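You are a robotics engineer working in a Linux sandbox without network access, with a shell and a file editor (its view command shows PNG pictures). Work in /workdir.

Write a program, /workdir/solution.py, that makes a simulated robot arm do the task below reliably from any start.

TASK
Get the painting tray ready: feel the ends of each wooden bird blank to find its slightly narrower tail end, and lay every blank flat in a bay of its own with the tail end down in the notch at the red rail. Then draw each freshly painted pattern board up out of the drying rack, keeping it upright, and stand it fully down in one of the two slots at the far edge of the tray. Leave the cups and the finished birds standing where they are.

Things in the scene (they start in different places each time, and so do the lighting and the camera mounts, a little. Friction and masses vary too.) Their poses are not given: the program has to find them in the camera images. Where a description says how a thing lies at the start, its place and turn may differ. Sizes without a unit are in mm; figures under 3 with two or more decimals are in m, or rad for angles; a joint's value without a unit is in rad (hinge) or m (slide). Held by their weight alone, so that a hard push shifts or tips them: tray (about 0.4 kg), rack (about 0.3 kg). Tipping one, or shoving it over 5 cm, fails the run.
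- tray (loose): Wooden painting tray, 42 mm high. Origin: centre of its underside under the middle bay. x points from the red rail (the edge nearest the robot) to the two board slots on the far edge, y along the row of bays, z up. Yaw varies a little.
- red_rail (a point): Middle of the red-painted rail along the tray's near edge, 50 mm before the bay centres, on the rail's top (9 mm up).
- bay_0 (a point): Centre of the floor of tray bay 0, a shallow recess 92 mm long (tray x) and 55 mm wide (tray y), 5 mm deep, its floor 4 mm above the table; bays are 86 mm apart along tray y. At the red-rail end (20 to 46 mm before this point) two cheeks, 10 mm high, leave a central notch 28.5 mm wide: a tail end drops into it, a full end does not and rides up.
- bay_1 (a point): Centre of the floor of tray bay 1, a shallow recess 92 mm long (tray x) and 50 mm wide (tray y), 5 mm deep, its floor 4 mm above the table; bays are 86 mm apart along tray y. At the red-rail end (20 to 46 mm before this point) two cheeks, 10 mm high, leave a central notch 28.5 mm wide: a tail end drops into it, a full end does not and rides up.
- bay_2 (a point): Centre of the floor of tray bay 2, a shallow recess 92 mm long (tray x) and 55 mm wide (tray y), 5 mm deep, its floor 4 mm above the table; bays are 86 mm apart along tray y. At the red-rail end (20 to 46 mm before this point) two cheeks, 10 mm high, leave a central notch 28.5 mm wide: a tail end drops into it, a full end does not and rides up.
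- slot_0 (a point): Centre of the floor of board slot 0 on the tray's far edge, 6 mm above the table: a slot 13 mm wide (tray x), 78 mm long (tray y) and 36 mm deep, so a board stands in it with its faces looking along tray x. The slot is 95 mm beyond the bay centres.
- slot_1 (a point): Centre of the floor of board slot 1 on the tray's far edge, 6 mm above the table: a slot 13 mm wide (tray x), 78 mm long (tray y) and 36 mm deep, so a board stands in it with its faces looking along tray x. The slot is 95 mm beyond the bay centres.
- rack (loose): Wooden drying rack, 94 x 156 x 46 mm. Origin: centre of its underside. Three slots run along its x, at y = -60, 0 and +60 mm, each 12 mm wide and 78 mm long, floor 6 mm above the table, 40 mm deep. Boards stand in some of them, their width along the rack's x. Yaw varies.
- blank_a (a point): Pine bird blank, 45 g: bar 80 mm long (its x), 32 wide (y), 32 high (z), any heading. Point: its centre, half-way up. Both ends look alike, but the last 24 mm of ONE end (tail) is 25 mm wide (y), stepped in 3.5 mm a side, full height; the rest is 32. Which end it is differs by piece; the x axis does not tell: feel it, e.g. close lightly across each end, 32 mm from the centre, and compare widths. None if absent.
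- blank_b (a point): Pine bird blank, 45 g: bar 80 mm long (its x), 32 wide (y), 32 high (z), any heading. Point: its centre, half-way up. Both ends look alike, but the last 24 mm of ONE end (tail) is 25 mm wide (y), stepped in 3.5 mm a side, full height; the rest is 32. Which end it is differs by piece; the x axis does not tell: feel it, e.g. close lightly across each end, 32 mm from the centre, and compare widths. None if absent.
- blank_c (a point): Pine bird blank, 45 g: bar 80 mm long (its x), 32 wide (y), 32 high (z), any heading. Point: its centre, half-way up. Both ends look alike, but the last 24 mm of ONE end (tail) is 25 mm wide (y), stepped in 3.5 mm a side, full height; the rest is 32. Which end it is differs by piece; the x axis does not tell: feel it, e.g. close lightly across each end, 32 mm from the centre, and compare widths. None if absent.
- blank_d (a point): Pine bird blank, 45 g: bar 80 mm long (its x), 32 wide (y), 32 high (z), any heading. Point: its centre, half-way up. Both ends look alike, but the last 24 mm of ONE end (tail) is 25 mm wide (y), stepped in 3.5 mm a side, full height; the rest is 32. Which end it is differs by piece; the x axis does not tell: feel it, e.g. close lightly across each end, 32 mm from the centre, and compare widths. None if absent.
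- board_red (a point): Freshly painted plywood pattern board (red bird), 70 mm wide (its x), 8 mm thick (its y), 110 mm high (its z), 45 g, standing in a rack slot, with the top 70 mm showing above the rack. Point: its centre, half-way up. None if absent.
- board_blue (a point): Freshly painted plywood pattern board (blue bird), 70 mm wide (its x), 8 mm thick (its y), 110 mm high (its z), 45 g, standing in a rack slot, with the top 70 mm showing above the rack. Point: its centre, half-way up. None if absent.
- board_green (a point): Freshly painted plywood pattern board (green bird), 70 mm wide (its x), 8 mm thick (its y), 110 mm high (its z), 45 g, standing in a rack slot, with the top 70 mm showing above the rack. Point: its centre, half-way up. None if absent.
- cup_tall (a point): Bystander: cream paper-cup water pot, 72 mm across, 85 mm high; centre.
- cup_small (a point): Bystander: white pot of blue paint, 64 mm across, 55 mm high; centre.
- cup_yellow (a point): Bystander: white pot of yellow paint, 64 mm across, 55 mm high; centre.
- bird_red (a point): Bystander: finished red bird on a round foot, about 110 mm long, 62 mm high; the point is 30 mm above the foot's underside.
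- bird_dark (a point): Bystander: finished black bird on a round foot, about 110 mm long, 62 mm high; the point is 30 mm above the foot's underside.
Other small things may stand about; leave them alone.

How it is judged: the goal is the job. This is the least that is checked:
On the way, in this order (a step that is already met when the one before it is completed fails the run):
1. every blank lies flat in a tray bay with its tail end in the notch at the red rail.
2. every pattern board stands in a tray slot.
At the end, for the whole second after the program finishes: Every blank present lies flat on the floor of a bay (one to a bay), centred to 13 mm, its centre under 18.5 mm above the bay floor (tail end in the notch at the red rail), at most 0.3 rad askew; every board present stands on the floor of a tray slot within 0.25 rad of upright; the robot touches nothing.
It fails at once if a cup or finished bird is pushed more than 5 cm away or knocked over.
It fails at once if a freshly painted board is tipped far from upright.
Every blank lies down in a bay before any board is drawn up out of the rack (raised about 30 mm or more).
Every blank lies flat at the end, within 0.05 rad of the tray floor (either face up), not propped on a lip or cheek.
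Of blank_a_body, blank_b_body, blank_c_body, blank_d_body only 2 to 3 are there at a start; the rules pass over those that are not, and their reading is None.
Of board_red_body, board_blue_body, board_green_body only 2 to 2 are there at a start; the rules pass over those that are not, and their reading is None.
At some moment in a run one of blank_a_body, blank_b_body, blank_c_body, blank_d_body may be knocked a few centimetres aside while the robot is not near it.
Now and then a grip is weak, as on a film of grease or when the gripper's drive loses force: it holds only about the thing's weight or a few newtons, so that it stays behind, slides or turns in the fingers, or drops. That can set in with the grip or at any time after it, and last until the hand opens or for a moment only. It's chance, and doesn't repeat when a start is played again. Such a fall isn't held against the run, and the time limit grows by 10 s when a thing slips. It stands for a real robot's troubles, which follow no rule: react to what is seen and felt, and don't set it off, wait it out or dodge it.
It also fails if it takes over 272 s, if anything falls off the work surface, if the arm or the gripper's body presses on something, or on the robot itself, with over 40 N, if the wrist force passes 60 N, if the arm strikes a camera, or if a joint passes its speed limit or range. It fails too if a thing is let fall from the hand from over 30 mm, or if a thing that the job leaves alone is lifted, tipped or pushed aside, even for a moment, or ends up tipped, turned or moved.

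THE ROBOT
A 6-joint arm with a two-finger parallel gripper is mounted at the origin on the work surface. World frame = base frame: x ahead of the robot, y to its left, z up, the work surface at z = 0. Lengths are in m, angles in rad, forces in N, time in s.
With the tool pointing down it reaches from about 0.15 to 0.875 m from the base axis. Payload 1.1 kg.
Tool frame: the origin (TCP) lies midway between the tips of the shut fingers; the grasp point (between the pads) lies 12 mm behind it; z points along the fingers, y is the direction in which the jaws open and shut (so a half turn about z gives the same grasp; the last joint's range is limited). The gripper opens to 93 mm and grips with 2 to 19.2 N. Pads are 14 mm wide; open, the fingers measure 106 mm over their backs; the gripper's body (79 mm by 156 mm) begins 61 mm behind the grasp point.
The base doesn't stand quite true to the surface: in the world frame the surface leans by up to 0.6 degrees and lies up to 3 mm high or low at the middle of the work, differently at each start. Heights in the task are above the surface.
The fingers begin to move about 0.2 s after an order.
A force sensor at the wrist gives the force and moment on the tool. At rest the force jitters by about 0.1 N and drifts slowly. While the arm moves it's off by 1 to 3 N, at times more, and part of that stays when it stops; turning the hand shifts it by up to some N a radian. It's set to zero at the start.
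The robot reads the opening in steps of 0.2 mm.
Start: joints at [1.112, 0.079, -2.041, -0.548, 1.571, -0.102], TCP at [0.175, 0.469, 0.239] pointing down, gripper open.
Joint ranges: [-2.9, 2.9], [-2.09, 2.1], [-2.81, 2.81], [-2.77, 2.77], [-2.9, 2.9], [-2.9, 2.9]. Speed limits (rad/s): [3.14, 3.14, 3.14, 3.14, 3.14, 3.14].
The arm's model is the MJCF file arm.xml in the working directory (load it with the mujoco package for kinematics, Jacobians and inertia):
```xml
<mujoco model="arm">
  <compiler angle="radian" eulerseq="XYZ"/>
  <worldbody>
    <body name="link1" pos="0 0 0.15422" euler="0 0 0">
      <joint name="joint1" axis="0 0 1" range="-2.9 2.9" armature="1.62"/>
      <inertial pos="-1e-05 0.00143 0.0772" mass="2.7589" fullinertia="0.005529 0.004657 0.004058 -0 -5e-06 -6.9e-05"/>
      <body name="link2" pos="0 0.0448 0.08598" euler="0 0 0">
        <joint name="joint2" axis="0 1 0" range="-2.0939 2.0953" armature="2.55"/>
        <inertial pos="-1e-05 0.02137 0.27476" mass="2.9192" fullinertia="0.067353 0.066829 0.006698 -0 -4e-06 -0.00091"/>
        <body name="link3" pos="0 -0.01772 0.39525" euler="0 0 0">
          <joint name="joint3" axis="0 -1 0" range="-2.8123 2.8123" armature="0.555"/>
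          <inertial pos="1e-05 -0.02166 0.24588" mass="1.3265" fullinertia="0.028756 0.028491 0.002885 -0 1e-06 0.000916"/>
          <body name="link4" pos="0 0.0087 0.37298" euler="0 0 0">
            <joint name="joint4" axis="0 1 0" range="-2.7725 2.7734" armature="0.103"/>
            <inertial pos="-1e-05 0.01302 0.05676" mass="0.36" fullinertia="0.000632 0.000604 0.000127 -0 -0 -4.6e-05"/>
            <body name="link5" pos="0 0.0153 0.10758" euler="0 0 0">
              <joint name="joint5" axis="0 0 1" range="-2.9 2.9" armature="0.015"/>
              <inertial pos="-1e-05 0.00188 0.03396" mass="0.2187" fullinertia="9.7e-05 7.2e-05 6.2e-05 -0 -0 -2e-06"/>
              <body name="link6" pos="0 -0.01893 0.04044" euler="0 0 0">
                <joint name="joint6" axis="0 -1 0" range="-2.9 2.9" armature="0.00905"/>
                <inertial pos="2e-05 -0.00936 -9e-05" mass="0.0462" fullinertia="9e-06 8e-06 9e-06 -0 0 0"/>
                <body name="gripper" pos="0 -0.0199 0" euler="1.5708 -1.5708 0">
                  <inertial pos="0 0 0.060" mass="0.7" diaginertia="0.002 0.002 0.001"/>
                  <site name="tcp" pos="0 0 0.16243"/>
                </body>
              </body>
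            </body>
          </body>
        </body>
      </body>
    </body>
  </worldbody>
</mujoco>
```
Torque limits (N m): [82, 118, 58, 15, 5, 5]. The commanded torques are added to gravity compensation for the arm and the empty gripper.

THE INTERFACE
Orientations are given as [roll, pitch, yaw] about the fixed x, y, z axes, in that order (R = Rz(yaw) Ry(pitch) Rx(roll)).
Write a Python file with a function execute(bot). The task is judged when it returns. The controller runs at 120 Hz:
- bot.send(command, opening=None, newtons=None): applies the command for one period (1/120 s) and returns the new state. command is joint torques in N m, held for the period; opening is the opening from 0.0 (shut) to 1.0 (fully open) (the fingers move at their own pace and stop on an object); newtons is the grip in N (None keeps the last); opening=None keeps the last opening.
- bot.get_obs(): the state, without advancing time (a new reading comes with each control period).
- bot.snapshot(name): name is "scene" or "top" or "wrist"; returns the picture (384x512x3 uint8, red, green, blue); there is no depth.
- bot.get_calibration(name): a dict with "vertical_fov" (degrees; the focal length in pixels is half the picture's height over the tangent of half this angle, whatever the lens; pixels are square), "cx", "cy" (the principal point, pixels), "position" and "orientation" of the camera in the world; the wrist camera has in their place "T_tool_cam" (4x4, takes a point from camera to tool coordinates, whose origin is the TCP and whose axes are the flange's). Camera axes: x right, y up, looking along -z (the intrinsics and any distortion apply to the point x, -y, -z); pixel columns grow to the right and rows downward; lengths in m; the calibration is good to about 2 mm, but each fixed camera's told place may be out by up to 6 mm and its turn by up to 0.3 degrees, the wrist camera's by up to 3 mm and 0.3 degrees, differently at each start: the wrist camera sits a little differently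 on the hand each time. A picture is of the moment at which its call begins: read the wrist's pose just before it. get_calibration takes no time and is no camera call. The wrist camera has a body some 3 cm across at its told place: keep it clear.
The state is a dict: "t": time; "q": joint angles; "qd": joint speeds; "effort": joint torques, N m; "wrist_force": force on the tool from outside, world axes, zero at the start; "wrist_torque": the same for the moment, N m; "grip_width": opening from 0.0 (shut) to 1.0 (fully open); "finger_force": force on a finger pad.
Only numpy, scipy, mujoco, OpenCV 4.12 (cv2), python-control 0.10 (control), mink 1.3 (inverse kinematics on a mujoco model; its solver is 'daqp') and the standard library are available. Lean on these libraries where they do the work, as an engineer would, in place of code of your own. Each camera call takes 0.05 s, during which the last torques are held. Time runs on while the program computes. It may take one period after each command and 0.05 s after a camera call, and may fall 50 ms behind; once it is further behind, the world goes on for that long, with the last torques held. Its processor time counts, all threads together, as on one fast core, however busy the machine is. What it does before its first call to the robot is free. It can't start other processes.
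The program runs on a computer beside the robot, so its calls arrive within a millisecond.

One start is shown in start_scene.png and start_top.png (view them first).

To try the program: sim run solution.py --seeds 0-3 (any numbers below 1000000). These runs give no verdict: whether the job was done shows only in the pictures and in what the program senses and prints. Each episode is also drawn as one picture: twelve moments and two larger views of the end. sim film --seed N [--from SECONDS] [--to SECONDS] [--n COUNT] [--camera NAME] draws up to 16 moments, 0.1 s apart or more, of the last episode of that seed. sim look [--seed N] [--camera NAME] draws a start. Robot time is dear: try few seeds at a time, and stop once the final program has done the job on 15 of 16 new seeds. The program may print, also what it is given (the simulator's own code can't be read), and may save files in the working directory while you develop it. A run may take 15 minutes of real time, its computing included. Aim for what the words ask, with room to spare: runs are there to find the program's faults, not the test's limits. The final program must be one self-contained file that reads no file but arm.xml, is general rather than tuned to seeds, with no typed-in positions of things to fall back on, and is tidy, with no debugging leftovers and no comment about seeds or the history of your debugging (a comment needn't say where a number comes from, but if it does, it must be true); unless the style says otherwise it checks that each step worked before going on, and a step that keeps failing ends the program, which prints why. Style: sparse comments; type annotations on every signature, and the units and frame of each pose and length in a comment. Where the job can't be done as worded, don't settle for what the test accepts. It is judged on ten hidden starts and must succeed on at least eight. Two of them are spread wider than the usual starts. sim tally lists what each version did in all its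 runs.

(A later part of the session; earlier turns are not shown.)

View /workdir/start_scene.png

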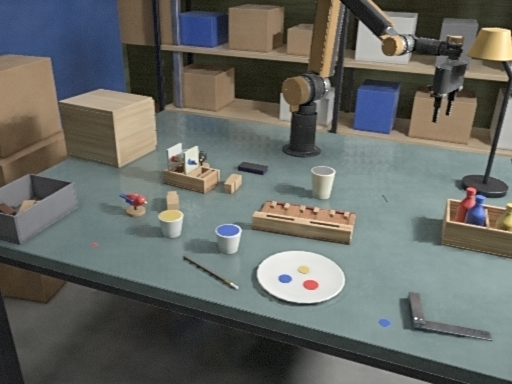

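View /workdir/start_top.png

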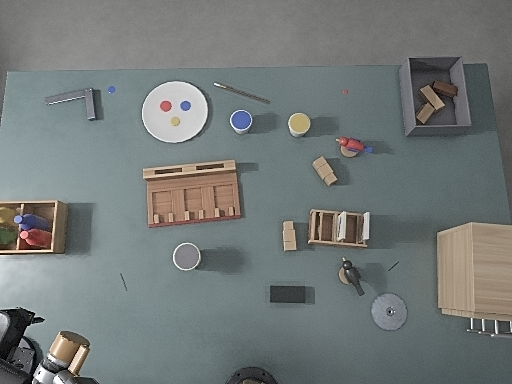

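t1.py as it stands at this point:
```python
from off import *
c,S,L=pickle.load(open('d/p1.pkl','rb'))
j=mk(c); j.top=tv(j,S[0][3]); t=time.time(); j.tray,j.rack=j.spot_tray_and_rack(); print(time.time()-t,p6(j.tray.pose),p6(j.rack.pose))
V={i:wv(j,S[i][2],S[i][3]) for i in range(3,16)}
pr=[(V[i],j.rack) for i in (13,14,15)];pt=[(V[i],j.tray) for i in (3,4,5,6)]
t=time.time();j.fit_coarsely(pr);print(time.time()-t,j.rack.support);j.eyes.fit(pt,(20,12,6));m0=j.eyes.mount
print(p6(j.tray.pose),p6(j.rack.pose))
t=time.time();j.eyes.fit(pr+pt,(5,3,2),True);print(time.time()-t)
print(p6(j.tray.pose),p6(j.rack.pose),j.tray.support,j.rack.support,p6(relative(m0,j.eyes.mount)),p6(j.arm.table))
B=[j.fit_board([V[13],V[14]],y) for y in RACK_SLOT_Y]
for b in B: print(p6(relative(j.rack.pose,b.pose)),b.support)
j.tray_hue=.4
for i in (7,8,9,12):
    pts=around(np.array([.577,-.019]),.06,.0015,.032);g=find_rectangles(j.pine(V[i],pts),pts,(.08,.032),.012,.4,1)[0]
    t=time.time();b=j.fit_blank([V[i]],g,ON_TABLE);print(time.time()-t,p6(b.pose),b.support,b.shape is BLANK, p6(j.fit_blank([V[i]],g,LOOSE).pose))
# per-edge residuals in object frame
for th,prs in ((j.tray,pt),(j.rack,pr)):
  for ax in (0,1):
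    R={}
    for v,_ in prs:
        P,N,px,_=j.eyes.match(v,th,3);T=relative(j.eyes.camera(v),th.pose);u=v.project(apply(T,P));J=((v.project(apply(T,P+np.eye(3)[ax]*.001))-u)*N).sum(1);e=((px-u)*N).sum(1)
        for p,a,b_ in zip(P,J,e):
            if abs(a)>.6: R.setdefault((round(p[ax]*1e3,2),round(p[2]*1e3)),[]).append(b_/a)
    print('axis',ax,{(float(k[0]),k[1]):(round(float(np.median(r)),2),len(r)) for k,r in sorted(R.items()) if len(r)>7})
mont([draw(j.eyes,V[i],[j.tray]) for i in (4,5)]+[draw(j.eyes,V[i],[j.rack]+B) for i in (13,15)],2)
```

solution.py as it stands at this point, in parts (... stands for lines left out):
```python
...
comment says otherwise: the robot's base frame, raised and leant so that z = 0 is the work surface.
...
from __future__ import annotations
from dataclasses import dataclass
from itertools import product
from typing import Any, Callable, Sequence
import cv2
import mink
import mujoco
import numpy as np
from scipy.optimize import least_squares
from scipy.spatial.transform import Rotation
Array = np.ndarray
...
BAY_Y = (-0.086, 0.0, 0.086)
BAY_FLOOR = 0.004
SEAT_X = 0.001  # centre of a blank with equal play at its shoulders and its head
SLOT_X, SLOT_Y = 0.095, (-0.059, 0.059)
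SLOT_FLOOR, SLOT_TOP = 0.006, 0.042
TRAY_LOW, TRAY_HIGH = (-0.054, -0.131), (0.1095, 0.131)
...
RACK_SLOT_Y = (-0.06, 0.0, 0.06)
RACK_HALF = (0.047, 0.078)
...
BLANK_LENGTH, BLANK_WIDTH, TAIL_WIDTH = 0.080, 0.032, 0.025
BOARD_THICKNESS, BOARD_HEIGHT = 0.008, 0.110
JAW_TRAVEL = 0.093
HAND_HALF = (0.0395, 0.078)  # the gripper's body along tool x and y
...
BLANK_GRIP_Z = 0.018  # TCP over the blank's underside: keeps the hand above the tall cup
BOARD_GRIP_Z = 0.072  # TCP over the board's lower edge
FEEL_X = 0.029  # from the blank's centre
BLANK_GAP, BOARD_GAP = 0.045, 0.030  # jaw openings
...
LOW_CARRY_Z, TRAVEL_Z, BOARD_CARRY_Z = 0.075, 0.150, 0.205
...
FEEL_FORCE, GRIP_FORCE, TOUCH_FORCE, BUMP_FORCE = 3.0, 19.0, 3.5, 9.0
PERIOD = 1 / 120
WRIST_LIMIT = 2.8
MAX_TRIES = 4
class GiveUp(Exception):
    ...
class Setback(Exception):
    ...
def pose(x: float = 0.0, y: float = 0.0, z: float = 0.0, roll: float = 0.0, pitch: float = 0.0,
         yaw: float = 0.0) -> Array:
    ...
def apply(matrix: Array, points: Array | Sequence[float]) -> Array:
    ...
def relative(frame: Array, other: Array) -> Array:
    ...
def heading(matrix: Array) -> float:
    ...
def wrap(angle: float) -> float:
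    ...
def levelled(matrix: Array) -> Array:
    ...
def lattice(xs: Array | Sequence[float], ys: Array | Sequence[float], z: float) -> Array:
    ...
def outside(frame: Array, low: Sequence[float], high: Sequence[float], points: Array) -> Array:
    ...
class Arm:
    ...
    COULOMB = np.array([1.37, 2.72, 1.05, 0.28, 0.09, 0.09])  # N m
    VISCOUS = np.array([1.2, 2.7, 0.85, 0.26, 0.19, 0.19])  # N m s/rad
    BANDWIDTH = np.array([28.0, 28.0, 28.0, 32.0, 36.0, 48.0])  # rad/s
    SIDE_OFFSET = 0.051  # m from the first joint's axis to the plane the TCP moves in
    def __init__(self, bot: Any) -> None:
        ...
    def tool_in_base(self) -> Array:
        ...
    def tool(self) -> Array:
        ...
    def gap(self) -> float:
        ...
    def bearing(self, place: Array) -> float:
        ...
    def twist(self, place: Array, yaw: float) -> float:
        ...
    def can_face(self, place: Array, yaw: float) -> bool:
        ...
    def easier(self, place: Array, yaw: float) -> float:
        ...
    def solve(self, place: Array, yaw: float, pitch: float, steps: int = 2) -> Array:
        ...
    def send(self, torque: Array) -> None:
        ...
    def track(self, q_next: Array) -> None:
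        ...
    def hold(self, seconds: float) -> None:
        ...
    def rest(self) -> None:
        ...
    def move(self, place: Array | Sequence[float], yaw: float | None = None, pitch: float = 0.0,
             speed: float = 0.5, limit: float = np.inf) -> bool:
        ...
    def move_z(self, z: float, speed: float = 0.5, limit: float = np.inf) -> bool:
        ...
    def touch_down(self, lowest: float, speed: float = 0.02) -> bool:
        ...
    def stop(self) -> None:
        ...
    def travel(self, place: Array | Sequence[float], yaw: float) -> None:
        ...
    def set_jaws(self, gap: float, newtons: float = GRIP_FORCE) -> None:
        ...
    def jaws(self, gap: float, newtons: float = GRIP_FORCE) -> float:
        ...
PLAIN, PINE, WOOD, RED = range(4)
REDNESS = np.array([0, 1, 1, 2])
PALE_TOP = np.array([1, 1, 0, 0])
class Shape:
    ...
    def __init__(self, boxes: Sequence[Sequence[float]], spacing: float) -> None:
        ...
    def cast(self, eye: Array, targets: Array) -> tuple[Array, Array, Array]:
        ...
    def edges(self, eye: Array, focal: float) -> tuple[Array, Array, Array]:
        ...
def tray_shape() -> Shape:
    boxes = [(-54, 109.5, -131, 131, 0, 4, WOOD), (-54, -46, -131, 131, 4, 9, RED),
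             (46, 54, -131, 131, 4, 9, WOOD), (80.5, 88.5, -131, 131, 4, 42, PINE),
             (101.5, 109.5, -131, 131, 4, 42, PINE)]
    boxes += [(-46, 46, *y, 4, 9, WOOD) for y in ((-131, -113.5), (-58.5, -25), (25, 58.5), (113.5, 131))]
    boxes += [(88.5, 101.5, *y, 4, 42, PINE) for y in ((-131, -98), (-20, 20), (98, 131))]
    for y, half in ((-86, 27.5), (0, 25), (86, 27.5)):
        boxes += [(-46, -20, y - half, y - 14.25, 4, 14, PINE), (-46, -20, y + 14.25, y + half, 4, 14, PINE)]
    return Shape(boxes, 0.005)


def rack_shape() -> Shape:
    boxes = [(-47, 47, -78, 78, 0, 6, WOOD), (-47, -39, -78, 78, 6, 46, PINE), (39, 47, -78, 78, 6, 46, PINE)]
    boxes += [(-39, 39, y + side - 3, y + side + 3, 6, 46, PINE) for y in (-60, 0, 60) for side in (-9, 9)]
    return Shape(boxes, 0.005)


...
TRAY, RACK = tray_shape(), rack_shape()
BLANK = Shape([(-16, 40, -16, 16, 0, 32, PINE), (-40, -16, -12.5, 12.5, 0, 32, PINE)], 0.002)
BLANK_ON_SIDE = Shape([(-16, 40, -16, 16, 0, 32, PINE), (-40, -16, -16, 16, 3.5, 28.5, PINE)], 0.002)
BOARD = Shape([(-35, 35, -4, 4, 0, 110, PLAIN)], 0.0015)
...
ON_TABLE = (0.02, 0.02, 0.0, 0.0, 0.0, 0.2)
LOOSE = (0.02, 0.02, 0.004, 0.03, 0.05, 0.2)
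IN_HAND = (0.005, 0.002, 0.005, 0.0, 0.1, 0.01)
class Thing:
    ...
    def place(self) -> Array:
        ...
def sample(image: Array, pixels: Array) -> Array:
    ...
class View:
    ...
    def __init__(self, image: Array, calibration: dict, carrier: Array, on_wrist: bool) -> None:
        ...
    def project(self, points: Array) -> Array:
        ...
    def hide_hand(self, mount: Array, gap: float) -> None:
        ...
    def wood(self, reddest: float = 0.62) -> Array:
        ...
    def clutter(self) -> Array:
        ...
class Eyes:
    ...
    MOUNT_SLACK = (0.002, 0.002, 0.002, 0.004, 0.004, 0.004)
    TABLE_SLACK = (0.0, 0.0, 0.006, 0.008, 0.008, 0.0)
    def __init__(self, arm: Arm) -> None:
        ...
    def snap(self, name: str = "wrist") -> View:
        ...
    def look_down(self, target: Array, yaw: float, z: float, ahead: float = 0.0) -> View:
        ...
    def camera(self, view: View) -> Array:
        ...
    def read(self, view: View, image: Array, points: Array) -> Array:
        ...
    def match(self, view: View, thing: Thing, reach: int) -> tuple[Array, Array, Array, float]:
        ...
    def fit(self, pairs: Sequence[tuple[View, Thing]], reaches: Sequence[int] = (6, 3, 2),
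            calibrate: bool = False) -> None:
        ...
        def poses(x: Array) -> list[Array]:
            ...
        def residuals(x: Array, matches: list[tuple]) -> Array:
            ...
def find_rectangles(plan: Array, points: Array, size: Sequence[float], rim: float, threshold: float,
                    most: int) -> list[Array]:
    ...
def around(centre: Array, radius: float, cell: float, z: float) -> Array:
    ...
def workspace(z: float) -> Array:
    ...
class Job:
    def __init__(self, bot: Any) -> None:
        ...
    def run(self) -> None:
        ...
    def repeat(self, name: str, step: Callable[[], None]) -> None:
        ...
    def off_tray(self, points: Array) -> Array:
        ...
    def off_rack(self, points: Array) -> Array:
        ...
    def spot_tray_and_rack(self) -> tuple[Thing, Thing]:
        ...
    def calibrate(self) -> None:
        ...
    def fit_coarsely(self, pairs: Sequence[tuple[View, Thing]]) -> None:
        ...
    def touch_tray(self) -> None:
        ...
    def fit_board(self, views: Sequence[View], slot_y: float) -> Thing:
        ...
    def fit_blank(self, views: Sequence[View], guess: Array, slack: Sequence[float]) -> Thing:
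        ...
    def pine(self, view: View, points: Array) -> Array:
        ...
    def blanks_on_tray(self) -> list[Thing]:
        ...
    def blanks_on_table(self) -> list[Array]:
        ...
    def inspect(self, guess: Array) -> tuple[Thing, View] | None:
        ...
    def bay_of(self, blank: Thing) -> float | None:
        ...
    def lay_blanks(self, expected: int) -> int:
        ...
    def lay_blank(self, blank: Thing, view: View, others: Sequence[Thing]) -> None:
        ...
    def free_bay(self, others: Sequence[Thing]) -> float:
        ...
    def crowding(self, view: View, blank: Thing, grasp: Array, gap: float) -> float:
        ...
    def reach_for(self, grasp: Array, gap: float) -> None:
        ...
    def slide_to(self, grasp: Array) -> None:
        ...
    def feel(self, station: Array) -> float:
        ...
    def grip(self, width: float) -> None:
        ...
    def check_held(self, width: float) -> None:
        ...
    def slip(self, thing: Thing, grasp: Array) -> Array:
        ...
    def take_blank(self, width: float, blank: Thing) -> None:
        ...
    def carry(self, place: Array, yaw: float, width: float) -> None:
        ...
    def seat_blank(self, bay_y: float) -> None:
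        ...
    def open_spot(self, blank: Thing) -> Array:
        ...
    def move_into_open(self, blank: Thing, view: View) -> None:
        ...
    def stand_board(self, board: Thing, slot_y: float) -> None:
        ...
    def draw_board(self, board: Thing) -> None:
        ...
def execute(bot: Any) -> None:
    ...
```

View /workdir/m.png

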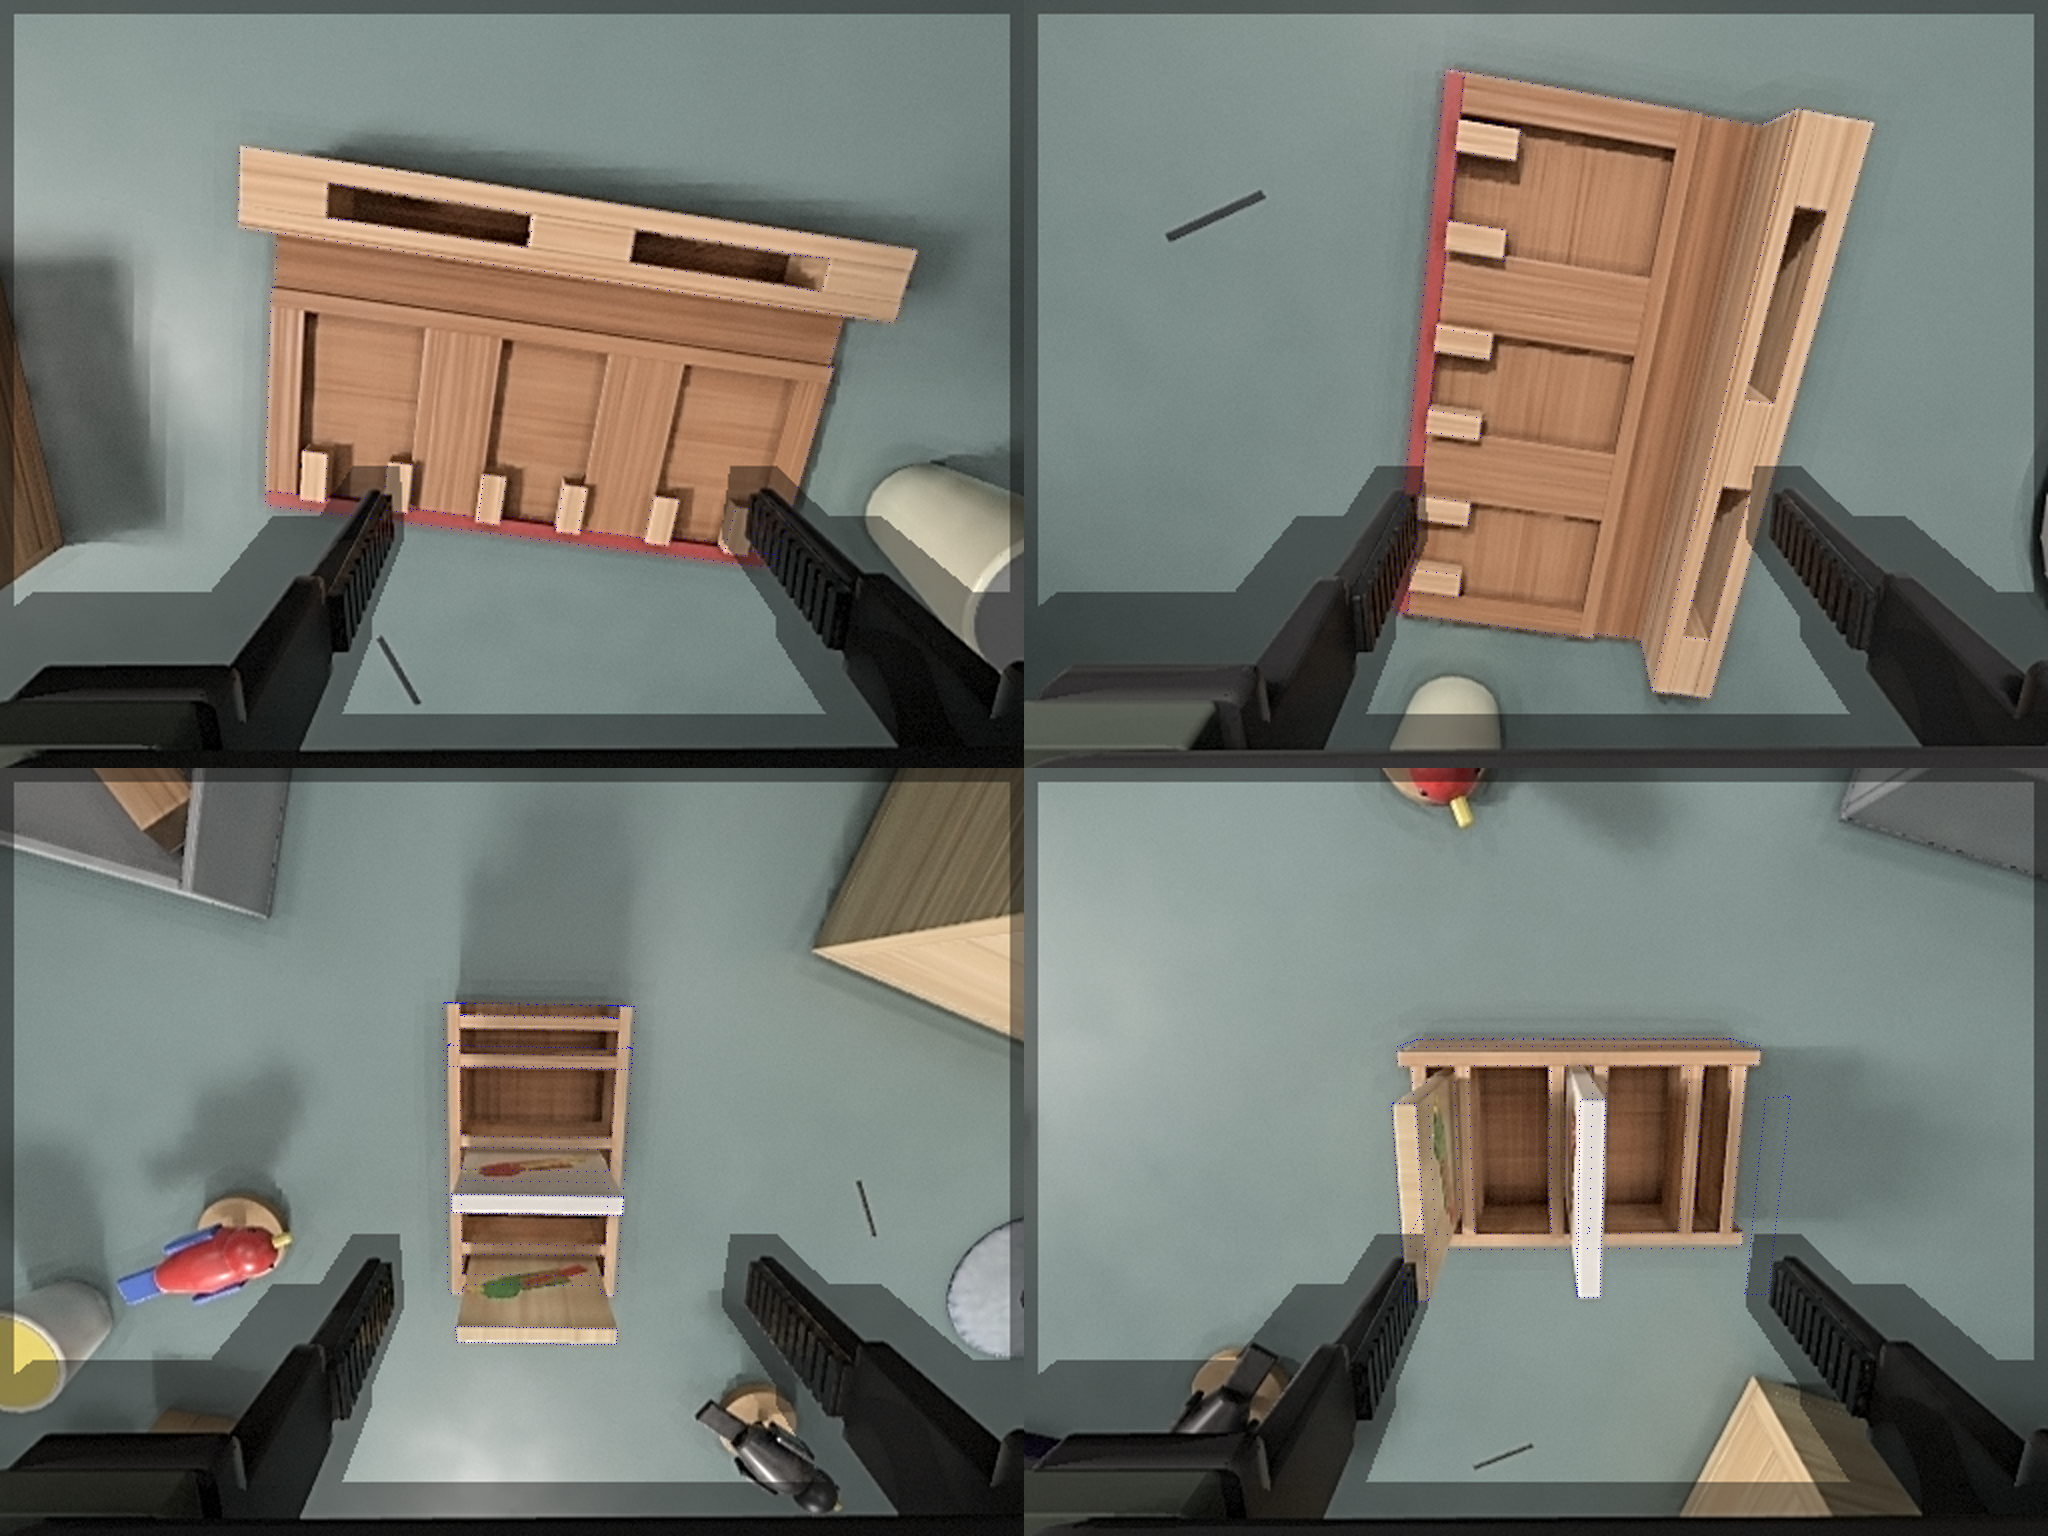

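```bash
cd /workdir; python - <<'E'
s=open('solution.py').read()
s=s.replace("""    for y, half in ((-86, 27.5), (0, 25), (86, 27.5)):
        boxes += [(-46, -20, y - half, y - 14.25, 4, 14, PINE), (-46, -20, y + 14.25, y + half, 4, 14, PINE)]
""","""    boxes += [(-46, -20, y + side - 6, y + side + 6, 4, 14, PINE) for y in (-86, 0, 86) for side in (-20.25, 20.25)]
""").replace("(-47, -39, -78","(-45, -39, -78").replace("(39, 47, -78","(39, 45, -78")
open('solution.py','w').write(s)
t=open('t1.py').read()
t=t.replace("# per-edge","pb=[(V[i],b) for i in (7,8,9,12)];b.slack=LOOSE;j.eyes.fit(pb);print('multi',p6(b.pose))\n#").replace("(j.rack,pr)):","(j.rack,pr),(b,pb)):")
t+="mont([draw(j.eyes,V[i],[b],5)[500:1400,900:1800] for i in (7,9)],2,'m2.png')"
open('t1.py','w').write(t)
E
python t1.py
```

View /workdir/m2.png

```text
0.4367494583129883 [443.402  266.9007   0.       0.       0.      -0.1047] [ 534.     -384.        0.        0.        0.        0.2094]
0.3481423854827881 0.0
[440.7824 271.2633   0.       0.       0.      -0.1442] [ 539.2629 -389.4802    0.        0.        0.        0.2486]
0.378678560256958
[441.5558 271.2308   0.       0.       0.      -0.1435] [ 540.2643 -389.2414    0.        0.        0.        0.2483] 0.7765715626538869 0.6452883564139654 [-1.5289  0.7651 -0.0012  0.0006 -0.0038 -0.0003] [ 0.      0.      2.3048  0.0063 -0.0017  0.    ]
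[  1.8367 -58.9691   6.       0.       0.       0.0007] 0.20085470085470086
[ 1.5352  0.1368  6.      0.      0.     -0.0032] 0.7028301886792453
[ 0.391  60.2129  6.      0.      0.     -0.0068] 0.9002403846153846
0.042524099349975586 [576.63   -17.6365   0.       0.       0.       0.4611] 0.6787564766839378 True [575.884  -17.1474  -3.0777  -0.0016   0.0188   0.4678]
0.04407358169555664 [576.637  -17.6972   0.       0.       0.       0.4615] 0.70625 True [575.1077 -18.1136  -3.4259   0.0151   0.0262   0.464 ]
0.045569419860839844 [576.5402 -17.787    0.       0.       0.       0.4606] 0.61875 True [575.3562 -18.8062  -3.2693  -0.0067   0.0381   0.4631]
0.043558597564697266 [576.6446 -17.62     0.       0.       0.       0.4575] 0.6383928571428571 True [574.308  -17.2556  -4.1737   0.0363   0.0317   0.4617]
multi [576.3827 -17.2123  -1.1166   0.0187  -0.0049   0.4636]
axis 0 {(-54.0, 9): (-0.02, 141), (-46.0, 4): (-1.29, 20), (-46.0, 9): (0.01, 130), (-46.0, 14): (0.07, 36), (-20.0, 4): (-0.92, 8), (-20.0, 14): (-0.22, 44), (80.5, 42): (-0.33, 184), (88.5, 42): (0.38, 99), (101.5, 42): (-0.14, 94), (109.5, 0): (-0.04, 46), (109.5, 4): (0.01, 96), (109.5, 42): (0.14, 173)}
axis 1 {(-131.0, 4): (-0.83, 8), (-131.0, 9): (-0.31, 55), (-131.0, 42): (0.15, 25), (-112.25, 14): (-0.1, 13), (-100.25, 14): (1.06, 14), (-98.0, 42): (0.48, 11), (-71.75, 14): (0.01, 18), (-59.75, 14): (0.57, 18), (-26.25, 14): (0.09, 19), (-20.0, 42): (-0.05, 12), (-14.25, 14): (0.39, 20), (14.25, 14): (-0.3, 19), (26.25, 14): (0.26, 20), (59.75, 14): (-0.05, 17), (71.75, 14): (0.01, 14), (98.0, 42): (-0.12, 8), (100.25, 14): (-0.1, 15), (112.25, 14): (0.03, 19), (131.0, 4): (0.28, 12), (131.0, 9): (-0.03, 73), (131.0, 42): (-0.13, 21)}
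axis 0 {(-45.0, 46): (-0.13, 70), (-39.0, 46): (0.03, 60), (39.0, 46): (-0.07, 72), (45.0, 46): (-0.05, 86), (47.0, 0): (0.07, 51), (47.0, 6): (0.57, 45)}
axis 1 {(-78.0, 0): (0.09, 17), (-78.0, 6): (0.07, 21), (-78.0, 46): (0.01, 12), (-72.0, 6): (0.39, 15), (-72.0, 46): (-0.54, 41), (-66.0, 6): (1.02, 14), (-66.0, 46): (-0.54, 47), (-54.0, 46): (0.13, 46), (-48.0, 46): (0.51, 41), (-12.0, 46): (-0.03, 45), (-6.0, 46): (-0.16, 18), (6.0, 46): (0.65, 36), (12.0, 6): (0.62, 29), (12.0, 46): (1.07, 26), (48.0, 46): (-0.5, 44), (54.0, 46): (-0.87, 45), (66.0, 46): (1.41, 23), (72.0, 46): (0.52, 10), (78.0, 46): (0.08, 10)}
axis 0 {(-40.0, 32): (0.16, 44), (-16.0, 32): (0.22, 12), (40.0, 0): (-1.08, 8), (40.0, 32): (0.03, 62)}
axis 1 {(-16.0, 0): (0.6, 39), (-16.0, 32): (0.06, 101), (-12.5, 0): (0.07, 14), (-12.5, 32): (0.35, 43), (12.5, 0): (-0.4, 10), (12.5, 32): (-0.07, 44), (16.0, 32): (-0.03, 108)}
```

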